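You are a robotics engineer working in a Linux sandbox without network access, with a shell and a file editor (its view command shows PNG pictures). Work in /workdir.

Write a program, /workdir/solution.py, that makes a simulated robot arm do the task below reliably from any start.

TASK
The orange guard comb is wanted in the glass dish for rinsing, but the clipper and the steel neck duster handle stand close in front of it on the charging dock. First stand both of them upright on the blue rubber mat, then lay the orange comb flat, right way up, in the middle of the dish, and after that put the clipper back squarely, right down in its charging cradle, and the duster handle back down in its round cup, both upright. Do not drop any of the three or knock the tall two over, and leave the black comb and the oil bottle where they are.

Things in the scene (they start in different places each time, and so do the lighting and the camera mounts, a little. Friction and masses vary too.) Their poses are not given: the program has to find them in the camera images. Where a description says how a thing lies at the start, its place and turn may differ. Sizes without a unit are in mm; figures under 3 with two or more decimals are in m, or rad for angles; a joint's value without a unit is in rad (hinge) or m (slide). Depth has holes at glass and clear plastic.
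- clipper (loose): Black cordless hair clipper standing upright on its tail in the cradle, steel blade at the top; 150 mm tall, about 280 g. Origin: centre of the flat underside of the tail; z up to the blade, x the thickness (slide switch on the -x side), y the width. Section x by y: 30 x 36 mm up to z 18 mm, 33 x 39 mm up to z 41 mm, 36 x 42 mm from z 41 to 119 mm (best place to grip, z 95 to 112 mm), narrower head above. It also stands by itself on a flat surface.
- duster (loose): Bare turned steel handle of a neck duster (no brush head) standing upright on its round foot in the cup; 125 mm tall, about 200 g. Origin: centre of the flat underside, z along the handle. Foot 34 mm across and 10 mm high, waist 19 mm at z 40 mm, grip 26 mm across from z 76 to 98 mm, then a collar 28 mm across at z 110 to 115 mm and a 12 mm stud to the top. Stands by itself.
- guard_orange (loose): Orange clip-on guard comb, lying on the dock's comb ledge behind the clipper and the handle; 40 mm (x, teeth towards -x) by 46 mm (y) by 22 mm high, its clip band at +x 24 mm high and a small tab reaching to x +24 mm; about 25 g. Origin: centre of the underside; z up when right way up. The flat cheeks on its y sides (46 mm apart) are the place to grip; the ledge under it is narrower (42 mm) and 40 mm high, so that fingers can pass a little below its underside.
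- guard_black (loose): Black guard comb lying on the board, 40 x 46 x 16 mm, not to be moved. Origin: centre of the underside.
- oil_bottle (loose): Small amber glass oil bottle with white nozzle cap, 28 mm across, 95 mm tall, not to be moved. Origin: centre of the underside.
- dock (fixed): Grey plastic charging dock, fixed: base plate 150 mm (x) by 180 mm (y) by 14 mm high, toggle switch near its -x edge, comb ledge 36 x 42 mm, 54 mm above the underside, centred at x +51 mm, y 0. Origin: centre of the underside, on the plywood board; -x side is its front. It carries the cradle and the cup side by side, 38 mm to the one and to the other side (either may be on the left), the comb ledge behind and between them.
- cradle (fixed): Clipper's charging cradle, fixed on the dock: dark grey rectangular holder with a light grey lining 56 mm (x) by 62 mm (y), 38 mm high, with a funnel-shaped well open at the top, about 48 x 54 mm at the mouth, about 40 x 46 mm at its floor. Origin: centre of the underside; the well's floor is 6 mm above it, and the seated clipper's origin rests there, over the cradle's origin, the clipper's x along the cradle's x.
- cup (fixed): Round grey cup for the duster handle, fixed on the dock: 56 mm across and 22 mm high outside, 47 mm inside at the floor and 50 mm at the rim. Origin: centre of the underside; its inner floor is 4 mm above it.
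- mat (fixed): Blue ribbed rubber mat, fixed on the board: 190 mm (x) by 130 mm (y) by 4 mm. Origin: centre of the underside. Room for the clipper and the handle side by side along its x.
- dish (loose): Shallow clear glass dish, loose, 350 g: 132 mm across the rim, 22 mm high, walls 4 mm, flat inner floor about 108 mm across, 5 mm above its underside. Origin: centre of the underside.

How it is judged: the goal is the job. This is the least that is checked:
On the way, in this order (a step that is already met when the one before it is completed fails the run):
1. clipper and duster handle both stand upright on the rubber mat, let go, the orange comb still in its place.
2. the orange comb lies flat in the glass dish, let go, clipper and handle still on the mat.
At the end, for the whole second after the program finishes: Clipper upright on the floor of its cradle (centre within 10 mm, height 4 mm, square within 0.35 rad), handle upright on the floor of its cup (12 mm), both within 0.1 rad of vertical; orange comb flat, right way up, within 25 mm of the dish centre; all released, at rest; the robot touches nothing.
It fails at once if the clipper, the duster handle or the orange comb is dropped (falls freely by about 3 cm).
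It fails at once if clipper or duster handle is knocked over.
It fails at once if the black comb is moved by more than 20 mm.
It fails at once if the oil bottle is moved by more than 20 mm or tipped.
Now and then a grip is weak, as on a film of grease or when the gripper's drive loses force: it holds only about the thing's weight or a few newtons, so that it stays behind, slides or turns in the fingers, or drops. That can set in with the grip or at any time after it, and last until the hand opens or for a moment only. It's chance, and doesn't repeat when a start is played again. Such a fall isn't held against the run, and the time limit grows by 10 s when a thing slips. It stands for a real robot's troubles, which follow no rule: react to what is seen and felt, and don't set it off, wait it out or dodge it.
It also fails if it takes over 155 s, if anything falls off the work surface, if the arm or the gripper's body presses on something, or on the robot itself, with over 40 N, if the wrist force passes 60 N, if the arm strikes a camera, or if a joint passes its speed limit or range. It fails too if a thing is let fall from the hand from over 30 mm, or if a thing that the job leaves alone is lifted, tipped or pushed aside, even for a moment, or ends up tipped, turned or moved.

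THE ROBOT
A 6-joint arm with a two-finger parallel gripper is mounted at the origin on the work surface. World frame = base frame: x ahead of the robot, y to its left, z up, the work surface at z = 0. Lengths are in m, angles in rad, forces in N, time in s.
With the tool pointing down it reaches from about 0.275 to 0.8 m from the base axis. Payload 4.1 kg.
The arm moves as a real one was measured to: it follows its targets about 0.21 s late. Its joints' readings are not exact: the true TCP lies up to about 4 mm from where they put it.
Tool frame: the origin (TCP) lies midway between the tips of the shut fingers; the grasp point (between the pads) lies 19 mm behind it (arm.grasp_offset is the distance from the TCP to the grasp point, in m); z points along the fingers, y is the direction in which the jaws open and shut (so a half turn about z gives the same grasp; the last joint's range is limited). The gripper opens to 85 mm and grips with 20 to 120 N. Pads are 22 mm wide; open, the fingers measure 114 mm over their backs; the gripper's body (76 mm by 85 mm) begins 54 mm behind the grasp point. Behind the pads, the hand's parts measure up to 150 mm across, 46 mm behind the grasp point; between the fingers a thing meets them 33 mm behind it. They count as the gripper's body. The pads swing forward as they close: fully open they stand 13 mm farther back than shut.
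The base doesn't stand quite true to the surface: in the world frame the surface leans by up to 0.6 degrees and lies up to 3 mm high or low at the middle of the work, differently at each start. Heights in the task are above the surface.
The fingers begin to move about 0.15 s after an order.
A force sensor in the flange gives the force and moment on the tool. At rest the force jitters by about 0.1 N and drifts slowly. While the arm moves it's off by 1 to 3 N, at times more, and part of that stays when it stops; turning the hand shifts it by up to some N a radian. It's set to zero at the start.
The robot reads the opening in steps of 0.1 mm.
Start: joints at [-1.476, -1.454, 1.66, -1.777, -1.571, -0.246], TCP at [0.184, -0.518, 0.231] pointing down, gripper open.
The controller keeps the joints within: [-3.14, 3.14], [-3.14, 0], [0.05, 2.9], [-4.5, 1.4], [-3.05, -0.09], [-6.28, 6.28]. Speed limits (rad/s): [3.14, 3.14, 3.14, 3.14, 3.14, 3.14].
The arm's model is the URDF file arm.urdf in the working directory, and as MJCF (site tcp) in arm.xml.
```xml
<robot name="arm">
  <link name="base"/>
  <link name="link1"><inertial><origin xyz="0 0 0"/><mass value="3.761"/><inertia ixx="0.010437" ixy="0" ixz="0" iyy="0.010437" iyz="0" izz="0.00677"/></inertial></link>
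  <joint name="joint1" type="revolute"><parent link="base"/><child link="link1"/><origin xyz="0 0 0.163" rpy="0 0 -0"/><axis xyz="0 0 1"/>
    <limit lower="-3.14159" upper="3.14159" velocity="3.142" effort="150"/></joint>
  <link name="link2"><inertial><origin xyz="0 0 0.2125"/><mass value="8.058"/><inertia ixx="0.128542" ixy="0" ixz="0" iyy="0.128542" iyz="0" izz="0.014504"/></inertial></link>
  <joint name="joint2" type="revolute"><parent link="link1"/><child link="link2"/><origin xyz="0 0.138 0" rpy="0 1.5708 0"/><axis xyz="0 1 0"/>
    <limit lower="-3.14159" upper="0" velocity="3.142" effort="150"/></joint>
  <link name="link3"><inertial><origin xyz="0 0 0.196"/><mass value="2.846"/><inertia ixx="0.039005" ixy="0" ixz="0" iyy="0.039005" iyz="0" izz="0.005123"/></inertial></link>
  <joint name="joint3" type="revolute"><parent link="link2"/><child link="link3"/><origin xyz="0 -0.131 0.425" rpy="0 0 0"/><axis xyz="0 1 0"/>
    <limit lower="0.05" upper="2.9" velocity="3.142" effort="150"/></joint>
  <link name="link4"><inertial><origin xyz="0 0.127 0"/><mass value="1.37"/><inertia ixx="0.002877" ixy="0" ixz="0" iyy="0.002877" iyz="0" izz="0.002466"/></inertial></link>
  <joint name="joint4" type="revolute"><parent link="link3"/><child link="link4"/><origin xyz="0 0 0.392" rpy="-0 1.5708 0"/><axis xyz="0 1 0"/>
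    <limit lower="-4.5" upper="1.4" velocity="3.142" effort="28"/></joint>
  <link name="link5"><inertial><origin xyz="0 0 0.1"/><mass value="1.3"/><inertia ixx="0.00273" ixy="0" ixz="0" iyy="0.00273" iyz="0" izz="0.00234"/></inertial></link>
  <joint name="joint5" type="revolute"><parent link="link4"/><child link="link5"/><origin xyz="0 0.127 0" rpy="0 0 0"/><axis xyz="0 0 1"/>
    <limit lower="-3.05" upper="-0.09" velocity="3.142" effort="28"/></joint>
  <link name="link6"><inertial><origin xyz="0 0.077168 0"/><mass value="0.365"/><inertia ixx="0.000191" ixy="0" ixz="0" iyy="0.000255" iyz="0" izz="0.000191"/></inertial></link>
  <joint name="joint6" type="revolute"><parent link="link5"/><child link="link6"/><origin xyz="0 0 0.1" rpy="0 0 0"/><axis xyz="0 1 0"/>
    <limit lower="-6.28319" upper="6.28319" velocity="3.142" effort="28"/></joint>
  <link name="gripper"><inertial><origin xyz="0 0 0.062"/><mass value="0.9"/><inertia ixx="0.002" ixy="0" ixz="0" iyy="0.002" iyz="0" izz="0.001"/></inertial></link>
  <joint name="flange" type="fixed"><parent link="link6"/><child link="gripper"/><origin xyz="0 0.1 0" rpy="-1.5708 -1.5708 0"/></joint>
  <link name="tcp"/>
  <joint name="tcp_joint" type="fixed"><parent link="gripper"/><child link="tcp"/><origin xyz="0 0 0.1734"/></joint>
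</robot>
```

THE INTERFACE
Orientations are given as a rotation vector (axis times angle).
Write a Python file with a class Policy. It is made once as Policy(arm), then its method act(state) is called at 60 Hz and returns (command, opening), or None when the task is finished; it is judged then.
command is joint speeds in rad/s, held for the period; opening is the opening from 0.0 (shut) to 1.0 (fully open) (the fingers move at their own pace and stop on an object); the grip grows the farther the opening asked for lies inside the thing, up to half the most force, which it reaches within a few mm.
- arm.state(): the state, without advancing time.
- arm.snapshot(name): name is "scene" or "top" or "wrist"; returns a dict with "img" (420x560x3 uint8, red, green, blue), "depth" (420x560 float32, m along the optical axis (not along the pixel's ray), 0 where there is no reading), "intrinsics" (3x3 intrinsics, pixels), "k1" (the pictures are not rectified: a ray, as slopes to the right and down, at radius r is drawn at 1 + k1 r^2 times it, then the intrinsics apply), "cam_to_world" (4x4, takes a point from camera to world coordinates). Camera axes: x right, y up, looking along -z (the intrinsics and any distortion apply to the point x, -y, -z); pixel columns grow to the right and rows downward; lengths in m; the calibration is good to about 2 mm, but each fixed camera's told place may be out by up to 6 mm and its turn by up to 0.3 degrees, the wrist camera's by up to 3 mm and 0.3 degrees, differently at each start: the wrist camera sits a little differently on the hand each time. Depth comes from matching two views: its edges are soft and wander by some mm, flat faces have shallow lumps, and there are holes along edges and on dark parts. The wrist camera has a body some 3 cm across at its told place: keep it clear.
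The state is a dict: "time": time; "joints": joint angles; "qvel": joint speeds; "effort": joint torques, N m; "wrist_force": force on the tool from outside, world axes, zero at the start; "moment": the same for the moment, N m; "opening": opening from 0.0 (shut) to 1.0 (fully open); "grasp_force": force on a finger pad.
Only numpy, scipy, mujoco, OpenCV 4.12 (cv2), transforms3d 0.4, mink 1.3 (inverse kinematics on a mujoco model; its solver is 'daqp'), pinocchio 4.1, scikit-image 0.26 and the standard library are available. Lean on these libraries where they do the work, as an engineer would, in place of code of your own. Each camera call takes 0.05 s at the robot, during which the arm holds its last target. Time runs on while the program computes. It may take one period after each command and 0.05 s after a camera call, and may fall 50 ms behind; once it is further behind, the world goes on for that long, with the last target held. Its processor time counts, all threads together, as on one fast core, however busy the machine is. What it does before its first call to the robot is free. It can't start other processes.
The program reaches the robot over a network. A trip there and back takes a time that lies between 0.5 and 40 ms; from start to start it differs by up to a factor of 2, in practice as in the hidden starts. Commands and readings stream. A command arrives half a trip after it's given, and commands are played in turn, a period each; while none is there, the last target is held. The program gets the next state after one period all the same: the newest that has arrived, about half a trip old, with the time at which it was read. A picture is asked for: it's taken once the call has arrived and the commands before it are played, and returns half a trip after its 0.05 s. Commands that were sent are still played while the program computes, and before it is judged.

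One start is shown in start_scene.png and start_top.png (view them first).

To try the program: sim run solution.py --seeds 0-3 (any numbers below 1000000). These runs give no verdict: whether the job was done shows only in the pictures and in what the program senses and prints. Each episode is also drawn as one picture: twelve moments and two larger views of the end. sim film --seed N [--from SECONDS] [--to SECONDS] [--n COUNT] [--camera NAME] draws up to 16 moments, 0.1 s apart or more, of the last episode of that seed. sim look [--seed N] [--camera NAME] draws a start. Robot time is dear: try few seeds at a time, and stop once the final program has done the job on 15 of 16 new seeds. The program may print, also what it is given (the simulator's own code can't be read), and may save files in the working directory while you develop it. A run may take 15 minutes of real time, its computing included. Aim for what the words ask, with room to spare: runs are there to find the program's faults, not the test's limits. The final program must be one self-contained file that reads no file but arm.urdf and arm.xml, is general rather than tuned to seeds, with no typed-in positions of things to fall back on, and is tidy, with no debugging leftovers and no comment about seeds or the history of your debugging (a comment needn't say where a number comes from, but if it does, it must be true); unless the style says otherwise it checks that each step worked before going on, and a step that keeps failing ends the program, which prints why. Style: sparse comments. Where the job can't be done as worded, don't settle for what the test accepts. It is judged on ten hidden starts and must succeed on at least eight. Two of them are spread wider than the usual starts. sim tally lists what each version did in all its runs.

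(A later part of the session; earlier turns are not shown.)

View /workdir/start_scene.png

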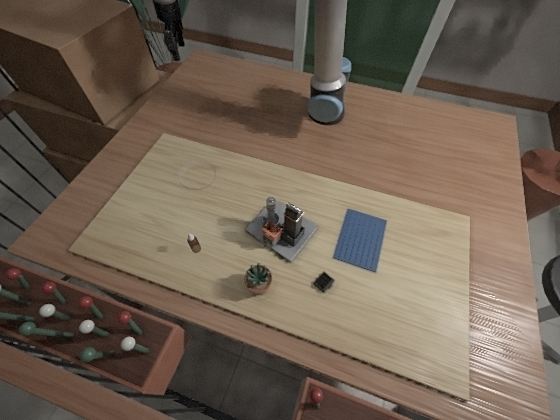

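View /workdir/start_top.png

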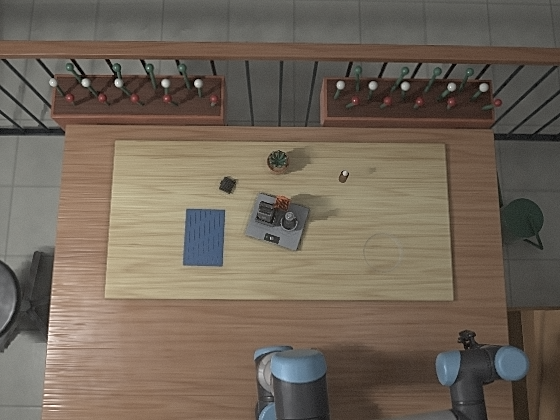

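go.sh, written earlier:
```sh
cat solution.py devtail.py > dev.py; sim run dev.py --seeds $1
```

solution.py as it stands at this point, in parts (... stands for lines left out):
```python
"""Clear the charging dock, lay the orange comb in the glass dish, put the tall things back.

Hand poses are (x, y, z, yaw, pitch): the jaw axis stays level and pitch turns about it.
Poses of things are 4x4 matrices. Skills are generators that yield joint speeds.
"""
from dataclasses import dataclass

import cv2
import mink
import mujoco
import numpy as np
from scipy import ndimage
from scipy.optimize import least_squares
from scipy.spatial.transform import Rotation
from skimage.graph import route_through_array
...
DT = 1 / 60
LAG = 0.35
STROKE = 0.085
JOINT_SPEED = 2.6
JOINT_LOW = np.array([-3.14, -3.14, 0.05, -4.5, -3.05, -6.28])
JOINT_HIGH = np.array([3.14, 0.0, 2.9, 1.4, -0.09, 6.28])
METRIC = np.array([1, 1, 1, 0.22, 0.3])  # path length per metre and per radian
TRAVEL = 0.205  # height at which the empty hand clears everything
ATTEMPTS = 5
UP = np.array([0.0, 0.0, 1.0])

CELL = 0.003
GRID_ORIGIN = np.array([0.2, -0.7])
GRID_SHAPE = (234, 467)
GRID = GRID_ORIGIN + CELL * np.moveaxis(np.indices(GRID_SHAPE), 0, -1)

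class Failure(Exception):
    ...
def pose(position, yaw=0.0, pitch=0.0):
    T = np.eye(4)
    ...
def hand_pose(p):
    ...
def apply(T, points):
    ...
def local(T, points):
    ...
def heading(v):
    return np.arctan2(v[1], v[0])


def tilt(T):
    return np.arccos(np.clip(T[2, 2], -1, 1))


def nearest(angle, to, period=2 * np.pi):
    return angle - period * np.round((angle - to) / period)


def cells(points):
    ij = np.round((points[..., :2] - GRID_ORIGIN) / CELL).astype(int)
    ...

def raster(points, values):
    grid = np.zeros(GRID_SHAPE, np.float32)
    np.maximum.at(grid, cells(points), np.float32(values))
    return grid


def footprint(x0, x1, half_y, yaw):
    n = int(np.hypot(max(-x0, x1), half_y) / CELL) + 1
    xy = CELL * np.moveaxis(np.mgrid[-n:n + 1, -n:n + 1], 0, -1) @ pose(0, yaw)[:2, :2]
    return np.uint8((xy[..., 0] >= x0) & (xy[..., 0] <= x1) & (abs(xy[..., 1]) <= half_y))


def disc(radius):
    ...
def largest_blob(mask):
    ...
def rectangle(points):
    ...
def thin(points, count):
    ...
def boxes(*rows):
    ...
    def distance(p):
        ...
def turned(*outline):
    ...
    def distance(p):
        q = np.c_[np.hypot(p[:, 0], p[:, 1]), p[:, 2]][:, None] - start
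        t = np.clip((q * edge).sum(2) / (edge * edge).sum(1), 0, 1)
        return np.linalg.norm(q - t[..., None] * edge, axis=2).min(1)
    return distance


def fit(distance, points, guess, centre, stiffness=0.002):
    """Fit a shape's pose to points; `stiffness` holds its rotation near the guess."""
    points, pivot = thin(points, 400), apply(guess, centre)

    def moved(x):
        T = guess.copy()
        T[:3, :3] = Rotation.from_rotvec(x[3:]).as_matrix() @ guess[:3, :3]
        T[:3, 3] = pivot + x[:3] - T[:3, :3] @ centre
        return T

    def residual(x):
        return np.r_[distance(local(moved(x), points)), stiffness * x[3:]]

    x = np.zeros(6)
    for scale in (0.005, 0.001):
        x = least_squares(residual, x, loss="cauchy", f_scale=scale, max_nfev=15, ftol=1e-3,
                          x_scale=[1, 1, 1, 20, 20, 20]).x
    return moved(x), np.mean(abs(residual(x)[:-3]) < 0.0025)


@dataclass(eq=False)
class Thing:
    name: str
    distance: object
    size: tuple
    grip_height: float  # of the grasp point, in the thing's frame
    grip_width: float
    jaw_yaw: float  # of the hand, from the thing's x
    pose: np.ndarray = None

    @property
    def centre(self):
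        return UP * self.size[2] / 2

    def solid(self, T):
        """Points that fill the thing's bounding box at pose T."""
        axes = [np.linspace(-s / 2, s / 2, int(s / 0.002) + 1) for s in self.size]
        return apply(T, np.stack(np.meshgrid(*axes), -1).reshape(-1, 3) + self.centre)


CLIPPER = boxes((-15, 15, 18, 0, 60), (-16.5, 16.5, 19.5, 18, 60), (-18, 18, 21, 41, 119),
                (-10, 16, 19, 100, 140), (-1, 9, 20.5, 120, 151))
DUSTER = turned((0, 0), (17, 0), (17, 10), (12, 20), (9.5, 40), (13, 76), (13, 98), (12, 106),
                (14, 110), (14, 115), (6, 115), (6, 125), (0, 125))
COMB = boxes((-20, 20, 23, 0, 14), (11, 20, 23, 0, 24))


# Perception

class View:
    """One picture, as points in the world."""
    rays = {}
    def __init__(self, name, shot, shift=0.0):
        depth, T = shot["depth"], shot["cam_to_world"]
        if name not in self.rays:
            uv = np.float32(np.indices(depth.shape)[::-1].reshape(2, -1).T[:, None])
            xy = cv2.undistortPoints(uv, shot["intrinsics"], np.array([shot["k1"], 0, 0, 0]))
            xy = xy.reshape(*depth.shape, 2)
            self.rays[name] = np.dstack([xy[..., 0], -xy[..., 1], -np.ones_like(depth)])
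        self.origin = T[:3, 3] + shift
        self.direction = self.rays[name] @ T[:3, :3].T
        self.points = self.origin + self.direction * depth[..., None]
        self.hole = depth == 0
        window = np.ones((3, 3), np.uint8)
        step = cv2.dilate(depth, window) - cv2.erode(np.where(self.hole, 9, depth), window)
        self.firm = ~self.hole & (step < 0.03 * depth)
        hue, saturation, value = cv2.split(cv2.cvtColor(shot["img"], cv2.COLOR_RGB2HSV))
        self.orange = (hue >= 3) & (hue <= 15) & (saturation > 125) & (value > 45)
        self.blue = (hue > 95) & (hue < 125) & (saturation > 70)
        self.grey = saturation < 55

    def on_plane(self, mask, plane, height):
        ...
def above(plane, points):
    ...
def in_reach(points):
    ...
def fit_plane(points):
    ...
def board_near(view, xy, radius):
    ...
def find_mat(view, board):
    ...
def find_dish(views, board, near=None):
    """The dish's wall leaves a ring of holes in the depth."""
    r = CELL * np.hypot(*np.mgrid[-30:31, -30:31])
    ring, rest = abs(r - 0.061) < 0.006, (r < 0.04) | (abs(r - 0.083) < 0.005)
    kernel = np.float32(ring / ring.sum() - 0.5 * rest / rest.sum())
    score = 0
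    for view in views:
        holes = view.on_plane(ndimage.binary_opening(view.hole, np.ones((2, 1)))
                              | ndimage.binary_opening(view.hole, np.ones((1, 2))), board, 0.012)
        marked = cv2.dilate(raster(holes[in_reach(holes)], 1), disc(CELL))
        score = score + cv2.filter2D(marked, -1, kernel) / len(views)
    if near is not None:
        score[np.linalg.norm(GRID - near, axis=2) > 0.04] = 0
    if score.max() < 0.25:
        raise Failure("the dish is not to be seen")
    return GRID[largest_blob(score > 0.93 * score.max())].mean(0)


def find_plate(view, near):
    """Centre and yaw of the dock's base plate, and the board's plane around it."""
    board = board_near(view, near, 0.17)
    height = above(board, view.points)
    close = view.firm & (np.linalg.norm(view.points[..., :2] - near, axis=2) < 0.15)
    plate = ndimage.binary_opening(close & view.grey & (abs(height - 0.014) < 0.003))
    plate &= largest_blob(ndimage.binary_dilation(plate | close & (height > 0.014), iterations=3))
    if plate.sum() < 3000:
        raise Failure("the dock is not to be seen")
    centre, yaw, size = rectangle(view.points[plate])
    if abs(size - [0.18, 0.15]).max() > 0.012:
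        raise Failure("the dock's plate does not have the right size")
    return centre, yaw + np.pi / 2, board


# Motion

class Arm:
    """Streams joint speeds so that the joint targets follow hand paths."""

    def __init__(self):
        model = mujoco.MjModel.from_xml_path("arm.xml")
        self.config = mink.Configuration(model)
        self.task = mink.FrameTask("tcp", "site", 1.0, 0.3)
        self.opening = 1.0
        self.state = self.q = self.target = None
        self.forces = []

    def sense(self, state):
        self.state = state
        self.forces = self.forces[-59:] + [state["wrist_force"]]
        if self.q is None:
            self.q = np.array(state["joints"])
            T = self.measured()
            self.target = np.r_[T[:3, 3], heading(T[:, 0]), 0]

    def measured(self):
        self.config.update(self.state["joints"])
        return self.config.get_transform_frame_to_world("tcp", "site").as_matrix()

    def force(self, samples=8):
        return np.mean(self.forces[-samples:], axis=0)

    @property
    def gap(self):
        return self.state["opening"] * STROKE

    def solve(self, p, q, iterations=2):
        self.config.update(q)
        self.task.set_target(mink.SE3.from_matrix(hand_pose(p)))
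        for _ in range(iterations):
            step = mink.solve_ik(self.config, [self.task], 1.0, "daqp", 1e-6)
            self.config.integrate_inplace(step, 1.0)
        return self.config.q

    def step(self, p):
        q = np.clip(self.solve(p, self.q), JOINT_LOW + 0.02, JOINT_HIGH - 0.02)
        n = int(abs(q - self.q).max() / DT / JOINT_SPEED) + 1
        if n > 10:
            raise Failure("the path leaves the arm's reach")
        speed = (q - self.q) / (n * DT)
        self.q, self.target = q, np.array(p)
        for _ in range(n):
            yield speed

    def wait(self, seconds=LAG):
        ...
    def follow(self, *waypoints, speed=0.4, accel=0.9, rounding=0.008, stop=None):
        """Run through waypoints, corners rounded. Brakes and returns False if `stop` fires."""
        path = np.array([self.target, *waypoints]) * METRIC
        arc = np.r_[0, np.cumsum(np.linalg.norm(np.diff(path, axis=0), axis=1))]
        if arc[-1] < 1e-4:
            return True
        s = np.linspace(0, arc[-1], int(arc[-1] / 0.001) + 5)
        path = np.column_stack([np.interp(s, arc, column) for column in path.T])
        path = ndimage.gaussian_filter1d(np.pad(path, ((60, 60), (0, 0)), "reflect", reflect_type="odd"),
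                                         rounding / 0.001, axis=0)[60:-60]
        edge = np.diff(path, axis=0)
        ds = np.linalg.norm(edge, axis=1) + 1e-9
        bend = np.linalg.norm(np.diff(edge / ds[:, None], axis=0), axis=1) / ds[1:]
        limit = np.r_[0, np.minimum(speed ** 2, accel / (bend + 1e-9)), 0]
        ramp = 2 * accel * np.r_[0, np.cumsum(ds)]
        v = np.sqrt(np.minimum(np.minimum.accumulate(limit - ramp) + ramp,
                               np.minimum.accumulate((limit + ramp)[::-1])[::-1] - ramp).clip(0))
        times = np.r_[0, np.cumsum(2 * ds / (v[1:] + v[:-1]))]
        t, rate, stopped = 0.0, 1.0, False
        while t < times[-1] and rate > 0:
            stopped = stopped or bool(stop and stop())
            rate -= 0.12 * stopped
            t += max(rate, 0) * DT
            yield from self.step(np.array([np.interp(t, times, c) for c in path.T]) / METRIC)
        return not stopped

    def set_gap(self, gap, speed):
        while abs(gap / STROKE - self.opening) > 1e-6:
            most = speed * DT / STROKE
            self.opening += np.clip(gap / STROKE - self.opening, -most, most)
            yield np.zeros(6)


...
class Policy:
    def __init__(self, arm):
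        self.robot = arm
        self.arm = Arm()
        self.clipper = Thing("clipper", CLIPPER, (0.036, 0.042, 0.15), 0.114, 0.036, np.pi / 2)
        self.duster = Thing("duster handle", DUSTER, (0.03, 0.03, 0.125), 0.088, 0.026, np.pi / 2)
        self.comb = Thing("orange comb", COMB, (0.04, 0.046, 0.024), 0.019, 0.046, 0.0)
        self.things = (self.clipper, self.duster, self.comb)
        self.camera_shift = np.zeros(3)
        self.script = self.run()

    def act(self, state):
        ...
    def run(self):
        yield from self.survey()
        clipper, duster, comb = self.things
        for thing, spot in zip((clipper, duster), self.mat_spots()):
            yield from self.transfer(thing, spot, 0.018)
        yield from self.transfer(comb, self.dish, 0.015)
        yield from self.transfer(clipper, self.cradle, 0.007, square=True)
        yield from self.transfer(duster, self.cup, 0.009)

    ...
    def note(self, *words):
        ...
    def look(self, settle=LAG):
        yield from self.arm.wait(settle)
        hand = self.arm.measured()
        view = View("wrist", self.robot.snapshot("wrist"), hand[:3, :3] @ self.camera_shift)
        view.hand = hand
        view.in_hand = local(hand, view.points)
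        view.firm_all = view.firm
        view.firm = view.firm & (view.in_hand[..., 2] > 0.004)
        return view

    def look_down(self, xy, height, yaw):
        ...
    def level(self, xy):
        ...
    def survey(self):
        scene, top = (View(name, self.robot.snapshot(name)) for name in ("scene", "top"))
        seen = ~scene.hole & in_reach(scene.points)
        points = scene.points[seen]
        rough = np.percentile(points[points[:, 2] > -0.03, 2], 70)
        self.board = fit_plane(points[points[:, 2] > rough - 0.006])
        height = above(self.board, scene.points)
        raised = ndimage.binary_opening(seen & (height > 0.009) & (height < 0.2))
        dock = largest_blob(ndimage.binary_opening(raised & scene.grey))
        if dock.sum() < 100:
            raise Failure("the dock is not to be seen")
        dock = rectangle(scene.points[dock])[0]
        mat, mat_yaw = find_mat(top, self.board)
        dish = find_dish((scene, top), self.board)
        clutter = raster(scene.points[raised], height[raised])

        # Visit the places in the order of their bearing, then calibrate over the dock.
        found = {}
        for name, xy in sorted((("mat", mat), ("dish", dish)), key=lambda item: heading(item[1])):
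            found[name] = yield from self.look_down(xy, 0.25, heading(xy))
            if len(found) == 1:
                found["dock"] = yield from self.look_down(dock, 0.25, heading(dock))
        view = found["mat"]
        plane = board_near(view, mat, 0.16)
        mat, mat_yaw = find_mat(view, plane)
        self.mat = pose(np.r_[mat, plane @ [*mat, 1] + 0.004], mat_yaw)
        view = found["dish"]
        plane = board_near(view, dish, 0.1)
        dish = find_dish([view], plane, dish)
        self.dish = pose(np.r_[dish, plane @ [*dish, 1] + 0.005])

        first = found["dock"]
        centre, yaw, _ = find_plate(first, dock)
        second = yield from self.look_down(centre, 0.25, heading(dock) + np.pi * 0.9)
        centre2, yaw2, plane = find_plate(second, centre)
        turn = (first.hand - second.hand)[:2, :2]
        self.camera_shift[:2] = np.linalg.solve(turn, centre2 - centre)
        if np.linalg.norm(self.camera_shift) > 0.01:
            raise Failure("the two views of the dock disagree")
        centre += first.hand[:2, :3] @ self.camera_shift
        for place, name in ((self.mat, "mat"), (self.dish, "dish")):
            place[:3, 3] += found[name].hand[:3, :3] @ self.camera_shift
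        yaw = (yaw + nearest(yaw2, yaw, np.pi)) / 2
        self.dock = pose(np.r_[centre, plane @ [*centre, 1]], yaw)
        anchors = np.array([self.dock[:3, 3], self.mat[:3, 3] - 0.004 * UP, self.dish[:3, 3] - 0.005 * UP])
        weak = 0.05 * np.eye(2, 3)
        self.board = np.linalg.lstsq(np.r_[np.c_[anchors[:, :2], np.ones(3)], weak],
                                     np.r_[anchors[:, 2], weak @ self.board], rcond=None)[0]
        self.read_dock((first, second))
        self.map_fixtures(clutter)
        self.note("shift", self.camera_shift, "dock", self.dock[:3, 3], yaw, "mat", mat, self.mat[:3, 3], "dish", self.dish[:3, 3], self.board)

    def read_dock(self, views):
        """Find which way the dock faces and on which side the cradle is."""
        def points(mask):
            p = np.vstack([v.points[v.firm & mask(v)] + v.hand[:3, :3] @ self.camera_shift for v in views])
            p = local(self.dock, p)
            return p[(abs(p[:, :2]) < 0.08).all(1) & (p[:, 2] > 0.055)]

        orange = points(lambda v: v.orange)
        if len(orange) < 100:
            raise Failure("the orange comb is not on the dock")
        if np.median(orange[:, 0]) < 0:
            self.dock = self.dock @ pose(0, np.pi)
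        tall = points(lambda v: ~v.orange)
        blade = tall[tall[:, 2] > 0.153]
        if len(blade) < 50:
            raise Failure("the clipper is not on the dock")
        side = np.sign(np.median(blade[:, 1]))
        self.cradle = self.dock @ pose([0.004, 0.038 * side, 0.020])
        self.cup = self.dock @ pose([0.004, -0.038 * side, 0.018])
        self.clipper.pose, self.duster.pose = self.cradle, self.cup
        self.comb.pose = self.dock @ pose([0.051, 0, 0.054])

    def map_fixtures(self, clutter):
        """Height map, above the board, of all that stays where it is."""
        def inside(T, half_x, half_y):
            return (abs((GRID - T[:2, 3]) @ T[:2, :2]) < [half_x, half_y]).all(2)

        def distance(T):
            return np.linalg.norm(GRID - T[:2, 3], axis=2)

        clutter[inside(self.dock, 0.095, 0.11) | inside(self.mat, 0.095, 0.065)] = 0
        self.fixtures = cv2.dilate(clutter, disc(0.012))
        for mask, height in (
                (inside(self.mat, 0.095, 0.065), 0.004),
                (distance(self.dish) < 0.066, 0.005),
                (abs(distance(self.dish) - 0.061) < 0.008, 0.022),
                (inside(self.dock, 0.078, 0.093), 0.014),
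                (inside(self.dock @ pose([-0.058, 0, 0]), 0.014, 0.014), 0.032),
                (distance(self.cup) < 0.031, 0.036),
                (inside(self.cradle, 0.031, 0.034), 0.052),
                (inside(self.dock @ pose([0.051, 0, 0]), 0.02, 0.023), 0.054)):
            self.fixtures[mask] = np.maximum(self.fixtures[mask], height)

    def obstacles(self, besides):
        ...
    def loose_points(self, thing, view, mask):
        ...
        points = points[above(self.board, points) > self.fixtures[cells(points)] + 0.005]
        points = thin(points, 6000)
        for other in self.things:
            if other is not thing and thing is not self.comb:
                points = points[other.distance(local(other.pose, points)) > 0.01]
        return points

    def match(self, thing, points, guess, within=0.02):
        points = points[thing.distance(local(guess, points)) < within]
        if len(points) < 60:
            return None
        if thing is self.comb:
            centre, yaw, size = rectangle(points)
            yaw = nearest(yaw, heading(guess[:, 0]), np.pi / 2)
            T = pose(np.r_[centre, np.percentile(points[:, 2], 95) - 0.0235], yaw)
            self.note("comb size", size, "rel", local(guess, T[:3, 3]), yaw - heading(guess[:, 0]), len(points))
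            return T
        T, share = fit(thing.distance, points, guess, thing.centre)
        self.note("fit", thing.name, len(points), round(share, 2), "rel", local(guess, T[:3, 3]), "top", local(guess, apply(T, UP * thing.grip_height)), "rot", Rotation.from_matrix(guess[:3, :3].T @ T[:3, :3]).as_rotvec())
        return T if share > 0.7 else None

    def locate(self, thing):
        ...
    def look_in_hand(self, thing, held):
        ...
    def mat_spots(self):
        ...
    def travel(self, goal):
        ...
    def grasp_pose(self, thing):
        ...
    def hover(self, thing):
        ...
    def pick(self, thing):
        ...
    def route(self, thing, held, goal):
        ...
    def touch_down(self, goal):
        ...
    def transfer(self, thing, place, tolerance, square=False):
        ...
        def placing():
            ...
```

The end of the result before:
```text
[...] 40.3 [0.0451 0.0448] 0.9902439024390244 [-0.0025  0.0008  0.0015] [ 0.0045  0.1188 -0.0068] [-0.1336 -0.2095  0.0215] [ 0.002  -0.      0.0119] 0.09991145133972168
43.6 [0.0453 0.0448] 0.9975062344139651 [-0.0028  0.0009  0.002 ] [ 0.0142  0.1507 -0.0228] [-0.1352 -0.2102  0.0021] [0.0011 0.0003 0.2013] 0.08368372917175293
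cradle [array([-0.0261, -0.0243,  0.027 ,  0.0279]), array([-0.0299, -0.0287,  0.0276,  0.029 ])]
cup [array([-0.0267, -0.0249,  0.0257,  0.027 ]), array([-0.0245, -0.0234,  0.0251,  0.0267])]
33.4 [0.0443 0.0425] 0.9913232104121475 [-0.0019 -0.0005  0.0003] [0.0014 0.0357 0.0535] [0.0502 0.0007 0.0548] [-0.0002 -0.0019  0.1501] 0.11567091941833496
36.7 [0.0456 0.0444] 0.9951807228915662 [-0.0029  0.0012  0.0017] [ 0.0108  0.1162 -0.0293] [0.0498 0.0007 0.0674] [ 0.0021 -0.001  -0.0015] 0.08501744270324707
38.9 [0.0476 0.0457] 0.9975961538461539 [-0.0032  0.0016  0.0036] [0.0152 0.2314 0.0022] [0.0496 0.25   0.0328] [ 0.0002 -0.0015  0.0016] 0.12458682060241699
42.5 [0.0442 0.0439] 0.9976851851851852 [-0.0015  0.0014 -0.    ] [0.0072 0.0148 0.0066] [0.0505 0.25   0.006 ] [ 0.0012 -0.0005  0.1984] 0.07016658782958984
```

```bash
cd /workdir; cp solution.py v1.py; python - <<'E'
s=open('solution.py').read()
def rep(a,b,c=1):
    global s
    assert a in s,a
    s=s.replace(a,b,c)
def between(a,b,new):
    global s
    i=s.index(a);j=s.index(b,i) if b else len(s);s=s[:i]+new+s[j:]

rep('''ATTEMPTS = 5
''','''CLEARANCE = 0.02  # under a carried thing
FIRM = 35.0  # least pad force of a sound grip
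LEANING = 0.5  # tilt beyond which a thing has to be stood up again
ATTEMPTS = 6
''')
between('def footprint(','def disc(','''def headroom(heights, offsets):
    """For each cell, the lowest height at which points with these offsets clear a height map."""
    ij = np.round(offsets[:, :2] / CELL).astype(int)
    n = abs(ij).max() + 1
    underside = np.full((2 * n + 1, 2 * n + 1), np.inf)
    np.minimum.at(underside, tuple((ij + n).T), offsets[:, 2])
    underside = ndimage.minimum_filter(underside, 3)
    layers = np.floor((underside - underside.min()) / 0.01)
    return np.max([cv2.dilate(heights, np.uint8(layers == k)) - underside[layers == k].min()
                   for k in np.unique(layers) if k < 20], axis=0)


def block(low, high, step=0.004):
    axes = [np.linspace(a, b, int((b - a) / step) + 2) for a, b in zip(low, high)]
    return np.stack(np.meshgrid(*axes), -1).reshape(-1, 3)


def hand_points(gap):
    """Points that fill fingers, linkage, body and camera, in the tool frame."""
    tip, inner = -0.013 * (gap / STROKE) ** 2, gap / 2
    half = np.vstack([block([-0.011, inner, tip - 0.02], [0.011, inner + 0.011, tip]),
                      block([-0.015, inner, tip - 0.05], [0.015, inner + 0.018, tip - 0.02]),
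                      block([-0.02, 0, -0.09], [0.02, max(inner + 0.033, 0.062), tip - 0.05], 0.006),
                      block([-0.038, 0, -0.125], [0.038, 0.043, -0.073], 0.007),
                      block([0.038, 0, -0.15], [0.092, 0.036, -0.122], 0.007)])
    return np.vstack([half, half * [1, -1, 1]])


def smooth(path, sigma):
    pad = int(5 * sigma)
    padded = np.pad(path, ((pad, pad), (0, 0)), "reflect", reflect_type="odd")
    return ndimage.gaussian_filter1d(padded, sigma, axis=0)[pad:-pad]


''')
rep('''def nearest(''','''def lean(T, yaw):
    """How far T's z leans towards the direction `yaw`."""
    return np.arctan2(T[:2, 2] @ [np.cos(yaw), np.sin(yaw)], T[2, 2])


def nearest(''')
between('def fit(distance','@dataclass','''def comb_distance(p):
    """The teeth blur in the depth, so anything within their volume counts as on the comb."""
    cheek = COMB_CHEEK(np.c_[p[:, 0], abs(p[:, 1]) - 0.0212, p[:, 2]])
    return np.min([abs(COMB_BAND(p)), COMB_TEETH(p).clip(0), abs(cheek)], axis=0)


def fit(thing, points, guess, axes=(0, 1, 2)):
    """Fit a thing's pose to points, turning it only about the given world axes."""
    points, pivot, basis = thin(points, 400), apply(guess, thing.centre), np.eye(3)[list(axes)]

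    def moved(x):
        T = np.eye(4)
        T[:3, :3] = Rotation.from_rotvec(x[3:] @ basis).as_matrix() @ guess[:3, :3]
        T[:3, 3] = pivot + x[:3] - T[:3, :3] @ thing.centre
        return T

    def residual(x):
        return np.r_[thing.distance(local(moved(x), points)), 0.002 * x[3:]]

    x = np.zeros(3 + len(axes))
    for scale in (0.005, 0.001):
        x = least_squares(residual, x, loss="cauchy", f_scale=scale, max_nfev=15, ftol=1e-3,
                          x_scale=[1] * 3 + [20] * len(axes)).x
    return moved(x)


def misfit(thing, points, T):
    """0 when all points lie on the thing at pose T, 1 when none is within 4 mm of it."""
    return np.mean((abs(thing.distance(local(T, thin(points, 1500)))) / 0.004).clip(0, 1))


def best_fit(thing, points, guesses):
    T = min((fit(thing, points, guess) for guess in guesses), key=lambda T: misfit(thing, points, T))
    if tilt(T) < thing.tilt_noise:
        level = pose(apply(T, thing.centre) - thing.centre, heading(T[:, 0]))
        T = fit(thing, points, level, axes=(2,))
    print("     fit", thing.name, len(points), round(misfit(thing, points, T), 2), round(tilt(T), 3))  # DEV
    return T if misfit(thing, points, T) < 0.35 else None


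''')
between('@dataclass','CLIPPER =','''@dataclass(eq=False)
class Thing:
    name: str
    distance: object
    size: tuple
    grips: list  # (hand yaw from the thing's x, width, height of the grasp point, penalty)
    tilt_noise: float  # a smaller fitted tilt is taken as none
    pose: np.ndarray = None

    @property
    def centre(self):
        return UP * self.size[2] / 2

    def solid(self, T):
        half = np.array(self.size) / 2
        return apply(T, block(-half, half, 0.0025) + self.centre)


''')
rep('''COMB = boxes((-20, 20, 23, 0, 14), (11, 20, 23, 0, 24))
''','''COMB_BAND = boxes((11, 19, 22.5, 0, 23.5), (18, 23, 7, 19, 21))
COMB_TEETH = boxes((-20, 12, 22.5, 3, 16))
COMB_CHEEK = boxes((-20, 12, 1.5, 0, 21))
''')
# Arm
between('        path = ndimage.gaussian_filter1d(np.pad(path, ((60','        edge = np.diff(path','        path = smooth(path, rounding / 0.001)\n')
between('        t, rate, stopped = 0.0','    def set_gap','''
        def at(t):
            return np.array([np.interp(t, times, column) for column in path.T]) / METRIC

        for t in np.arange(DT, times[-1] + DT, DT):
            if stop and stop():
                # The arm lags its target, so it stops soonest if the target comes back to meet it.
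                for back in np.cumsum([0.5, 1, 1.4, 1.4, 1, 0.5]):
                    yield from self.step(at(t - (1 + back) * DT))
                return False
            yield from self.step(at(t))
        return True

''')
rep('''    @property
    def gap(self):''','''    def bumped(self):
        return np.linalg.norm(self.force(2) - np.mean(self.forces[-30:-20], axis=0)) > 9

    @property
    def weak(self):
        return self.state["grasp_force"] < FIRM

    @property
    def gap(self):''')
rep('''    def step(self, p):''','''    def reaches(self, p, floor):
        """Whether the hand can take pose p with the joints in range and the wrist above `floor`."""
        wrist = apply(hand_pose(p), [0, 0, -0.273])
        if not 0.27 < np.hypot(*wrist[:2]) < 0.8:
            return False
        q = self.q
        for share in np.linspace(0, 1, 9)[1:]:
            q = self.solve(self.target + share * (p - self.target), q, 3)
        error = self.config.get_transform_frame_to_world("tcp", "site").translation() - p[:3]
        return (np.linalg.norm(error) < 0.001 and self.config.data.xpos[4:7, 2].min() > floor + 0.08
                and (q > JOINT_LOW + 0.1).all() and (q < JOINT_HIGH - 0.1).all())

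    def step(self, p):''')
between('        self.clipper = Thing(','        self.things =','''        quarter = np.pi / 2
        self.clipper = Thing("clipper", CLIPPER, (0.036, 0.042, 0.15),
                             [(quarter, 0.036, 0.107, 0), (0, 0.042, 0.117, 3)], 0.07)
        self.duster = Thing("duster handle", DUSTER, (0.03, 0.03, 0.125),
                            [(k * quarter / 3, 0.026, 0.088, 0) for k in range(6)], 0.05)
        self.comb = Thing("orange comb", comb_distance, (0.04, 0.046, 0.024),
                          [(0, 0.046, 0.018, 0), (quarter, 0.04, 0.018, 3)], 0.35)
''')
rep('''        yield from self.transfer(comb, self.dish, 0.015)
        yield from self.transfer(clipper, self.cradle, 0.007, square=True)
        yield from self.transfer(duster, self.cup, 0.009)
''','''        yield from self.transfer(comb, self.dish, 0.015)
        yield from self.transfer(clipper, self.cradle, 0.006)
        yield from self.transfer(duster, self.cup, 0.008)
''')
rep('''        view.firm_all = view.firm
        view.firm = view.firm & (view.in_hand[..., 2] > 0.004)
''','''        own = ~view.hole & (view.in_hand[..., 2] < 0.004)
        between = (abs(view.in_hand[..., 1]) < self.arm.gap / 2 - 0.003) & (view.in_hand[..., 2] > -0.055)
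        view.between_fingers = view.firm & own & between
        view.firm &= ~own
        view.hole &= cv2.dilate(np.uint8(own), np.ones((21, 21), np.uint8)) == 0
''')
rep('''        clutter = raster(scene.points[raised], height[raised])
''','''        raised |= ndimage.binary_opening(seen & scene.dark & (abs(height - 0.01) < 0.015))
        self.clutter = raster(scene.points[raised], height[raised].clip(0.018))
        flat = largest_blob(ndimage.binary_opening(seen & (abs(height) < 0.005), iterations=2))
        outline = cv2.convexHull(np.int32(np.c_[cells(scene.points[flat])[::-1]]))
        self.on_board = cv2.erode(cv2.fillConvexPoly(np.zeros(GRID_SHAPE, np.uint8), outline, 1), disc(0.035)) > 0
''')
rep('''        self.grey = saturation < 55
''','''        self.grey = saturation < 55
        self.dark = value < 0.3 * np.median(value)
''')
rep('self.map_fixtures(clutter)','self.map_fixtures()')
rep('def map_fixtures(self, clutter)','def map_fixtures(self)')
rep('''        clutter[inside(self.dock, 0.095, 0.11) | inside(self.mat, 0.095, 0.065)] = 0
        self.fixtures = cv2.dilate(clutter, disc(0.012))
''','''        self.clutter[inside(self.dock, 0.095, 0.11) | inside(self.mat, 0.11, 0.08)
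                     | (distance(self.dish) < 0.08)] = 0
        self.fixtures = cv2.dilate(self.clutter, disc(0.012))
''')
rep('pose([0.004, 0.038 * side','pose([0.005, 0.038 * side');rep('pose([0.004, -0.038 * side','pose([0.005, -0.038 * side')
rep('''self.dish[:3, 3], self.board)
''','''self.dish[:3, 3], self.board)  # DEV
''')
between('    def match(self',None,'''    def search(self, thing):
        """Look from high up for a thing that is not where it was thought to be."""
        self.note(f"searching for the {thing.name}")
        for offset in ([0, 0], [0, 0.25], [0, -0.25], [-0.15, 0], [0.15, 0]):
            xy = thing.pose[:2, 3] + offset
            view = yield from self.look_down(xy, 0.27, heading(xy))
            points = self.loose_points(thing, view, view.firm & in_reach(view.points))
            labels = ndimage.label(cv2.dilate(raster(points, 1), disc(0.009)))[0][cells(points)]
            counts = np.bincount(labels, minlength=1)
            for label in np.argsort(-counts)[:2]:
                if counts[label] > 200:
                    blob = points[labels == label]
                    T = best_fit(thing, blob, self.guesses(thing, blob))
                    if T is not None:
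                        thing.pose = T
                        return
        raise Failure(f"the {thing.name} cannot be found")

    def guesses(self, thing, points):
        centre, yaw, _ = rectangle(points)
        top = np.percentile(points[:, 2], 97)
        turns = [pose(0, k * np.pi / 2) for k in range(1 if thing is self.duster else 4)]
        guesses = [pose(np.r_[centre, top - thing.size[2]], yaw) @ turn for turn in turns]
        if thing is not self.comb:
            axis = np.linalg.svd(points - points.mean(0), full_matrices=False)[2][0]
            middle = np.r_[centre, np.median(points[:, 2]) - 0.012]
            guesses += [pose(middle, heading(a), np.arccos(a[2])) @ pose(-thing.centre) @ turn
                        for a in (axis, -axis) for turn in turns]
        return guesses

    def inspect(self, thing):
        """Measure a thing's pose from above it."""
        for _ in range(4):
            last = thing.pose
            spot = apply(last, thing.centre)
            over = np.r_[spot[:2], self.level(spot) + TRAVEL, self.choose_grasp(thing)[0][3], 0]
            self.arm.opening = 1.0
            if abs(over - self.arm.target).dot(METRIC) > 0.02:
                yield from self.travel(over)
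            view = yield from self.look()
            points = self.loose_points(thing, view, view.firm)
            points = points[thing.distance(local(last, points)) < 0.025]
            T = best_fit(thing, points, [last]) if len(points) > 300 else None
            if T is None:
                yield from self.search(thing)
                continue
            if thing is self.clipper and thing.fell:
                T = min(T, fit(thing, points, T @ pose(0, np.pi)), key=lambda T: misfit(thing, points, T))
            thing.pose = T
            if np.linalg.norm(apply(T, thing.centre) - spot) < 0.012:
                return view
        raise Failure(f"the {thing.name} is not seen at rest")

    def look_in_hand(self, thing, held):
        """The thing's pose in the hand, or None if it is no longer there."""
        view = yield from self.look()
        if self.arm.gap < 0.004:
            return None
        points = self.loose_points(thing, view, view.firm | view.between_fingers)
        expected = view.hand @ held
        points = points[thing.distance(local(expected, points)) < 0.03]
        if len(points) < 300:
            return None if self.arm.state["grasp_force"] < 0.2 else held
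        guesses = [expected]
        if misfit(thing, points, expected) > 0.3:
            guesses += [pose(-drop * UP) @ expected for drop in (0.01, 0.022, 0.035)]
        T = best_fit(thing, points, guesses)
        return held if T is None else np.linalg.inv(view.hand) @ T

    def follow_dish(self, view):
        """The dish is loose: update its place whenever the camera is over it."""
        if np.linalg.norm(view.hand[:2, 3] - self.dish[:2, 3]) < 0.1:
            xy = find_dish([view], self.board, self.dish[:2, 3])
            self.note("dish moved", xy - self.dish[:2, 3])  # DEV
            self.dish[:2, 3] = xy
            self.map_fixtures()

    # Planning

    def mat_spots(self):
        spots = [self.mat @ pose([x, 0, 0]) for x in (-0.053, 0.053)]
        return sorted(spots, key=lambda T: -np.linalg.norm(T[:2, 3] - self.dock[:2, 3]))

    def clearance(self, points, heights):
        return (above(self.board, points) - heights[cells(points)]).min()

    def choose_grasp(self, thing):
        """The best hand pose, finger gap and grip width for the thing as it now lies."""
        T, options = thing.pose, []
        if tilt(T) < LEANING:
            grips = [(heading(T[:, 0]) + yaw, *rest) for yaw, *rest in thing.grips]
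        else:
            yaw = heading(T[:, 2])
            across = abs(np.array([-np.sin(yaw), np.cos(yaw), 0]) @ T[:3, :2])
            grip = thing.grips[int(across[1] > across[0])]
            grips = [(yaw, grip[1], thing.grips[0][2] - down, 50 * down) for down in (0, 0.015)]
        heights = cv2.dilate(self.obstacles(thing), disc(CELL))
        for yaw, width, height, penalty in grips:
            point = apply(T, UP * height)
            for y in (yaw, yaw + np.pi):
                y = nearest(y, heading(point))
                turning = 0.3 * abs(y - self.arm.target[3]) + 0.3 * abs(y - heading(point))
                for share in (1,) if tilt(T) < LEANING else (0.5, 0.35, 0.62, 0.25):
                    p = np.r_[point, y, share * lean(T, y)]
                    p[:3] -= self.robot.grasp_offset * hand_pose(p)[:3, 2]
                    for margin in (0.028, 0.014):
                        H = hand_pose(p)
                        room = min(self.clearance(apply(H, hand_points(gap)), heights)
                                   for gap in (width, width + margin))
                        rise = max(0, 0.002 - room)
                        cost = penalty + turning + 4 * abs(share - 0.5) + 300 * rise + (margin < 0.02)
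                        options.append((cost, p + [0, 0, min(rise, 0.012), 0, 0], width + margin, width))
        for _, p, gap, width in sorted(options, key=lambda option: option[0]):
            if self.arm.reaches(p, self.level(p)):
                return p, gap, width
        raise Failure(f"the {thing.name} is out of reach")

    def placing(self, thing, held, place, yaw):
        """The hand pose that stands the held thing upright at a place."""
        p = np.array([0, 0, 0, yaw, np.arctan2(-held[0, 2], -held[2, 2])])
        if place is self.cradle:
            p[3] += heading(place[:, 0]) - heading((hand_pose(p) @ held)[:, 0])
            p[3] = nearest(p[3], 0.8 * yaw)
        p[:3] = place[:3, 3] - (hand_pose(p) @ held)[:3, 3]
        lowest = apply(hand_pose(p), hand_points(self.arm.gap))[:, 2].min()
        p[2] += max(0, place[2, 3] - lowest)
        return p

    def parking(self, thing, held, yaw):
        """The nearest free, flat place to set the held thing down."""
        heights = self.obstacles(thing)
        foot = disc(np.hypot(*thing.size[:2]) / 2 + 0.004)
        high, low = cv2.dilate(heights, foot), cv2.erode(heights, foot)
        hand = apply(hand_pose(self.placing(thing, held, np.eye(4), yaw)), hand_points(0.075))
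        free = ((high == low) & (high < 0.015) & (headroom(heights, hand) <= high + 0.001) & self.on_board
                & (np.linalg.norm(GRID - self.dish[:2, 3], axis=2) > 0.07)
                & (abs(np.linalg.norm(GRID, axis=2) - 0.55) < 0.2))
        if not free.any():
            raise Failure(f"there is no room to set the {thing.name} down")
        here = apply(hand_pose(self.arm.target) @ held, thing.centre)[:2]
        k = np.argmin(np.linalg.norm(GRID[free] - here, axis=1))
        return pose(np.r_[GRID[free][k], self.level(GRID[free][k]) + high[free][k]])

    def route(self, thing, held, goal, clearance):
        """A low path for the loaded hand that goes around tall things."""
        start, heights = self.arm.target, self.obstacles(thing)
        H = hand_pose(np.r_[0, 0, 0, goal[3:]])
        offsets = np.vstack([thing.solid(H @ held), apply(H, hand_points(self.arm.gap))])
        need = cv2.dilate(np.float32(headroom(heights, offsets)), disc(0.006)) + clearance
        extra = ndimage.gaussian_filter(cv2.dilate(need - need.min(), disc(0.012)), 2)
        cost = 1 + 50 * extra + 2 * ~self.on_board + 100 * (abs(np.linalg.norm(GRID, axis=2) - 0.55) > 0.24)
        ends = [tuple(map(int, cells(p))) for p in (start, goal)]
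        xy = GRID[tuple(np.array(route_through_array(cost, *ends)[0]).T)]
        xy = smooth(np.r_[[start[:2]], xy, [goal[:2]]], 6)
        arc = np.r_[0, np.cumsum(np.linalg.norm(np.diff(xy, axis=0), axis=1))]
        z = ndimage.maximum_filter1d(need[cells(xy)], 5) + xy @ self.board[:2] + self.board[2]
        z[0] = max(z[0], start[2])
        z = (z - 0.8 * abs(arc[:, None] - arc)).max(1)
        return np.c_[xy, z, start[3:] + np.outer((arc / min(arc[-1], 0.1)).clip(0, 1), goal[3:] - start[3:])]

    # Handling

    def travel(self, goal):
        here = self.arm.target
        safe = self.level(goal) + TRAVEL
        lift = np.r_[here[:2], max(here[2], safe), here[3:]]
        over = np.r_[goal[:2], max(goal[2], safe), goal[3:]]
        middle = (lift + over) / 2
        middle[:2] *= max(1, 0.36 / np.linalg.norm(middle[:2]))
        yield from self.arm.follow(lift, middle, over, goal, speed=0.45, accel=1.1)

    def backed_off(self, p, distance):
        return np.r_[apply(hand_pose(p), [0, 0, -distance]), p[3:]]

    def pick(self, thing):
        """Grip the thing. Returns its pose in the hand, or None."""
        arm = self.arm
        grasp, gap, width = self.choose_grasp(thing)
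        arm.opening = gap / STROKE
        before = self.backed_off(grasp, min(0.07, arm.target[2] - grasp[2]))
        over = np.r_[before[:2], arm.target[2], before[3:]]
        yield from arm.follow(over, before, accel=0.7, rounding=0.004)
        if not (yield from arm.follow(grasp, speed=0.08, accel=0.5, stop=arm.bumped)):
            self.note(f"bumped on the way to the {thing.name}")
            return None
        yield from arm.wait(0.25)
        rest = arm.force()  # DEV
        for _ in range(3):
            yield from arm.set_gap(width - 0.005, 0.06)
            arm.opening = 0.0
            yield from arm.wait(0.4)
            self.note("gripped", arm.gap, arm.state["grasp_force"], arm.force() - rest)  # DEV
            if abs(arm.gap - width) > 0.008:
                break
            if not arm.weak:
                return np.linalg.inv(hand_pose(arm.target)) @ thing.pose
            self.note(f"weak grip on the {thing.name}, gripping again")
            arm.opening = gap / STROKE
            yield from arm.wait(0.5)
        return None

    def let_go(self):
        arm = self.arm
        arm.opening = arm.gap / STROKE
        yield from arm.set_gap(min(arm.gap + 0.02, STROKE), 0.05)
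        yield from arm.wait(0.25)
        clear = self.backed_off(arm.target, 0.06)
        up = np.r_[clear[:2], max(clear[2], self.level(clear) + TRAVEL), clear[3:]]
        yield from arm.follow(clear, up, speed=0.25, accel=0.7)

    def alarm(self):
        """A test for anything felt from now on: a grip that gives, or a bump."""
        arm = self.arm
        gap, firm = arm.gap, not arm.weak
        return lambda: (firm and arm.weak) or abs(arm.gap - gap) > 0.003 or arm.bumped()

    def touch_down(self, goal):
        """Lower the held thing until it bears on its support. False if it met something else."""
        arm, alarm = self.arm, self.alarm()
        over = np.r_[goal[:2], arm.target[2], goal[3:]]
        near = np.r_[goal[:2], min(over[2], goal[2] + 0.007), goal[3:]]
        yield from arm.follow(over, speed=0.05, accel=0.4)
        if not (yield from arm.follow(near, speed=0.06, accel=0.4, stop=alarm)):
            return False
        yield from arm.wait(0.3)
        if alarm():
            return False
        rest = arm.force()[2]
        while arm.force(2)[2] - rest < 2.5 and arm.target[2] > goal[2] - (0.004 if arm.weak else 0.012):
            yield from arm.step(arm.target - [0, 0, 0.01 * DT, 0, 0])
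        z = arm.measured()[2, 3]
        yield from arm.follow(np.r_[arm.target[:2], z + 0.0002, arm.target[3:]], accel=2)
        yield from arm.wait(0.2)
        self.note("touch", z - goal[2], arm.force()[2] - rest)  # DEV
        return True

    def turn_yaw(self, thing, held):
        """A hand yaw at which the thing can be stood upright near here."""
        here = self.arm.target
        for turn in sorted(np.linspace(-np.pi, np.pi, 13), key=abs):
            yaw = here[3] + turn
            goal = self.placing(thing, held, self.parking(thing, held, yaw), yaw)
            if self.arm.reaches(goal, self.level(goal) + 0.06) and self.turn_place(goal) is not None:
                return yaw
        raise Failure(f"the {thing.name} cannot be stood up within reach")

    def turn_place(self, goal):
        high = np.r_[goal[:2], self.level(goal) + 0.3, goal[3:]]
        return high if self.arm.reaches(high, self.level(high)) else None

    def carry(self, thing, held, place):
        """Take the held thing to `place`; if its grip gives, to the nearest place to stand it."""
        arm, origin, first = self.arm, thing.pose, held
        yaw = arm.target[3]
        if tilt(origin) > LEANING:
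            thing.fell = True
            yaw = self.turn_yaw(thing, held)
            place = self.parking(thing, held, yaw)
        for _ in range(10):
            goal = self.placing(thing, held, place, yaw)
            turn = abs(goal - arm.target)[3:].max()
            away = np.linalg.norm((goal - arm.target)[:2])
            if turn > 0.35:
                done = yield from self.turn_over(thing, goal)
            elif away > 0.012:
                path = self.route(thing, held, goal, CLEARANCE / 2 if arm.weak else CLEARANCE)
                if path[0, 2] - arm.target[2] > 0.008 and held is first:
                    done = yield from arm.follow(path[0], speed=0.1, accel=0.4, stop=self.alarm())
                else:
                    done = yield from arm.follow(*path, speed=0.1 if arm.weak else 0.17, accel=0.5,
                                                 rounding=0.005, stop=self.alarm())
            else:
                done = yield from self.touch_down(goal)
                if done:
                    thing.pose = hand_pose(arm.target) @ held
                    return
            thing.pose = hand_pose(arm.target) @ held
            held = yield from self.look_in_hand(thing, held)
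            if held is None:
                self.note(f"the {thing.name} slipped out")
                thing.fell = True
                return
            slid = np.linalg.norm(apply(held, thing.centre) - apply(first, thing.centre))
            self.note("leg", done, "slid", round(slid, 4), arm.gap, arm.state["grasp_force"])  # DEV
            if arm.weak or slid > 0.01:
                self.note(f"the {thing.name} is slipping, setting it down")
                here = apply(hand_pose(arm.target) @ held, thing.centre)[:2]
                places = [place] + [origin] * int(tilt(origin) < 0.02) + [self.parking(thing, held, yaw)]
                place = min(places, key=lambda T: np.linalg.norm(T[:2, 3] - here) - 0.02 * (T is place))
        raise Failure(f"the {thing.name} cannot be set down")

    def turn_over(self, thing, goal):
        """Lift the thing until it can swing freely, and turn the hand to the goal's attitude."""
        here = self.arm.target
        near = np.linalg.norm(GRID - here[:2], axis=2) < 0.16
        z = self.level(here) + self.obstacles(thing)[near].max() + 0.75 * thing.size[2] + 0.03
        lift = np.r_[here[:2], max(z, here[2]), here[3:]]
        middle = np.r_[lift[:3], (here[3] + goal[3]) / 2, 0]
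        return (yield from self.arm.follow(lift, middle, np.r_[lift[:3], goal[3:]], speed=0.17,
                                           accel=0.4, stop=self.alarm()))

    def is_placed(self, thing, place, tolerance):
        T = np.linalg.inv(place) @ thing.pose
        self.note("check", thing.name, T[:3, 3], round(tilt(T), 3), round(heading(T[:, 0]), 3))  # DEV
        square = place is not self.cradle or abs(heading(T[:, 0])) < 0.2
        return np.hypot(*T[:2, 3]) < tolerance and abs(T[2, 3]) < 0.004 and tilt(T) < 0.07 and square

    def transfer(self, thing, place, tolerance):
        for attempt in range(ATTEMPTS + 1):
            view = yield from self.inspect(thing)
            if thing is self.comb:
                self.follow_dish(view)
            if self.is_placed(thing, place, tolerance):
                self.note(f"the {thing.name} is in place")
                return
            if attempt < ATTEMPTS:
                held = yield from self.pick(thing)
                if held is not None:
                    yield from self.carry(thing, held, place)
                yield from self.let_go()
        raise Failure(f"the {thing.name} is still not in place after {ATTEMPTS} attempts")
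''')
rep('''    pose: np.ndarray = None
''','''    pose: np.ndarray = None
    fell: bool = False
''')
rep('axis=2) > 0.04] = 0','axis=2) > 0.1] = 0')
rep('def hand_points(gap):','@lru_cache\ndef hand_points(gap):')
rep('from dataclasses import dataclass\n','from dataclasses import dataclass\nfrom functools import lru_cache\n')
open('solution.py','w').write(s)
E
time sh go.sh 2-4
```

```text
seed 2: ran (34.0 s)
  peaks (forces smoothed over 0.04 s; joint_speed as a share of its limit): {'wrist_N': 3.53, 'joint_speed': 0.64}
  printed:
       7.6 shift [ 0.0023 -0.0015  0.    ] dock [ 0.6241 -0.0479  0.0082] 2.8574187844713705 mat [0.5449 0.3632] [0.546  0.3657 0.0153] dish [ 0.4993 -0.4119  0.0108] [-0.0007  0.0072  0.009 ]
         fit clipper 3302 0.16 0.0
       9.2 check clipper [-0.2268  0.4234  0.0135] 0.0 3.138
      11.6 gripped 0.025416393442622955 61.34579957113601 [ 0.7333 -0.3155  2.6236]
         fit clipper 3276 0.17 0.0
      13.2 check clipper [-0.227   0.4232  0.0134] 0.0 3.136
      15.4 gripped 0.025416393442622955 61.473015546798706 [0.4745 0.0828 2.5305]
         fit clipper 3259 0.16 0.0
      17.0 check clipper [-0.2269  0.4231  0.0134] 0.0 -3.122
      19.4 gripped 0.025416393442622955 61.24068260192871 [-0.0122 -0.0546  2.4961]
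         fit clipper 3293 0.16 0.0
      21.0 check clipper [-0.2259  0.4229  0.0133] 0.0 -3.136
      23.3 gripped 0.025416393442622955 61.388347148895264 [ 0.5754 -0.1959  2.4018]
         fit clipper 3289 0.17 0.0
      24.9 check clipper [-0.2259  0.4229  0.0133] 0.0 -3.139
      27.1 gripped 0.025416393442622955 61.494834423065186 [ 0.5039 -0.0626  2.2737]
         fit clipper 3304 0.17 0.0
      28.7 check clipper [-0.2261  0.4231  0.0134] 0.0 -3.128
      31.0 gripped 0.025284016393442625 61.08232140541077 [0.8809 0.2087 2.1966]
         fit clipper 3317 0.15 0.0
      32.6 check clipper [-0.2231  0.4234  0.0135] 0.0 -3.124
    Stopped: the clipper is still not in place after 6 attempts.
    LOG d/r_1799216242.05.pk
seed 3: ran (33.54 s, 0.05 s of it while the program computed)
  peaks (forces smoothed over 0.04 s; joint_speed as a share of its limit): {'wrist_N': 3.74, 'joint_speed': 0.72}
  printed:
       7.1 shift [-0.0001  0.0001  0.    ] dock [0.483  0.0618 0.0069] 3.19545887748001 mat [ 0.4735 -0.3149] [ 0.4733 -0.3149  0.0101] dish [0.4433 0.2979 0.0125] [0.0083 0.0025 0.0029]
         fit clipper 3131 0.17 0.0
       8.6 check clipper [ 0.1318 -0.3311  0.0178] 0.0 -2.801
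      10.9 gripped 0.025284016393442625 61.682631969451904 [0.579  0.3649 3.4847]
         fit clipper 3190 0.18 0.0
      12.5 check clipper [ 0.1333 -0.3308  0.0179] 0.0 -2.842
      14.9 gripped 0.025284016393442625 61.24060188245494 [0.4978 0.3605 3.8748]
         fit clipper 3176 0.17 0.0
      16.5 check clipper [ 0.1321 -0.3309  0.0178] 0.0 -2.835
      18.8 gripped 0.025284016393442625 61.97857618331909 [ 0.865  -0.2213  3.3715]
         fit clipper 3179 0.17 0.0
      20.4 check clipper [ 0.1323 -0.3309  0.0177] 0.0 -2.816
      22.8 gripped 0.025284016393442625 61.65442943572998 [0.1679 0.0419 3.0094]
         fit clipper 3168 0.17 0.0
      24.4 check clipper [ 0.1336 -0.3304  0.0178] 0.0 -2.828
      26.7 gripped 0.025284016393442625 61.903231143951416 [0.4428 0.4391 2.4809]
         fit clipper 3146 0.17 0.0
      28.3 check clipper [ 0.1359 -0.3295  0.0178] 0.0 -2.832
      30.6 gripped 0.025284016393442625 61.963419914245605 [ 0.7875 -0.0532  3.6868]
         fit clipper 3171 0.17 0.0
      32.2 check clipper [ 0.1372 -0.329   0.0176] 0.0 -2.833
    Stopped: the clipper is still not in place after 6 attempts.
    LOG d/r_1799216231.46.pk
seed 4: ran (33.93 s)
  peaks (forces smoothed over 0.04 s; joint_speed as a share of its limit): {'wrist_N': 4.14, 'joint_speed': 0.69}
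  printed:
       7.2 shift [ 0.0006 -0.0002  0.    ] dock [0.5933 0.0782 0.0096] 2.8485673691143285 mat [0.481  0.3033] [0.4813 0.3037 0.0141] dish [ 0.4522 -0.3398  0.0164] [-0.0079 -0.0016  0.0144]
         fit clipper 2995 0.17 0.0
       8.9 check clipper [-0.1825  0.2509  0.0167] 0.0 2.986
      11.3 gripped 0.02554877049180328 60.88340163230896 [ 0.4791 -0.1053  2.879 ]
         fit clipper 3166 0.17 0.0
      12.9 check clipper [-0.1822  0.2508  0.0167] 0.0 2.985
      15.2 gripped 0.02554877049180328 60.948718786239624 [ 0.3254 -0.6379  2.3694]
         fit clipper 3190 0.17 0.0
      16.8 check clipper [-0.1817  0.2507  0.0167] 0.0 2.977
      19.1 gripped 0.02554877049180328 60.92925667762756 [ 0.528  -0.2846  2.2672]
         fit clipper 3162 0.18 0.0
      20.7 check clipper [-0.1818  0.2507  0.0167] 0.0 2.94
      23.1 gripped 0.025416393442622955 61.2989616394043 [ 0.4363 -0.3569  2.7121]
         fit clipper 3076 0.17 0.0
      24.7 check clipper [-0.1793  0.2504  0.0168] 0.0 2.904
      27.1 gripped 0.02554877049180328 60.21285653114319 [ 0.4035 -0.299   2.5604]
         fit clipper 3063 0.18 0.0
      28.7 check clipper [-0.1794  0.2504  0.0168] 0.0 2.895
      31.0 gripped 0.02554877049180328 60.45772433280945 [0.0314 0.4023 2.4722]
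         fit clipper 3170 0.17 0.0
      32.6 check clipper [-0.1785  0.2506  0.0167] 0.0 2.869
    Stopped: the clipper is still not in place after 6 attempts.
    LOG d/r_1799216239.15.pk
seed 2 drawn, picture: /workdir/pics/film_10_2.png
seed 3 drawn, picture: /workdir/pics/film_10_3.png
seed 4 drawn, picture: /workdir/pics/film_10_4.png
3 run

real	2m6.889s
user	0m0.086s
sys	0m0.033s
```

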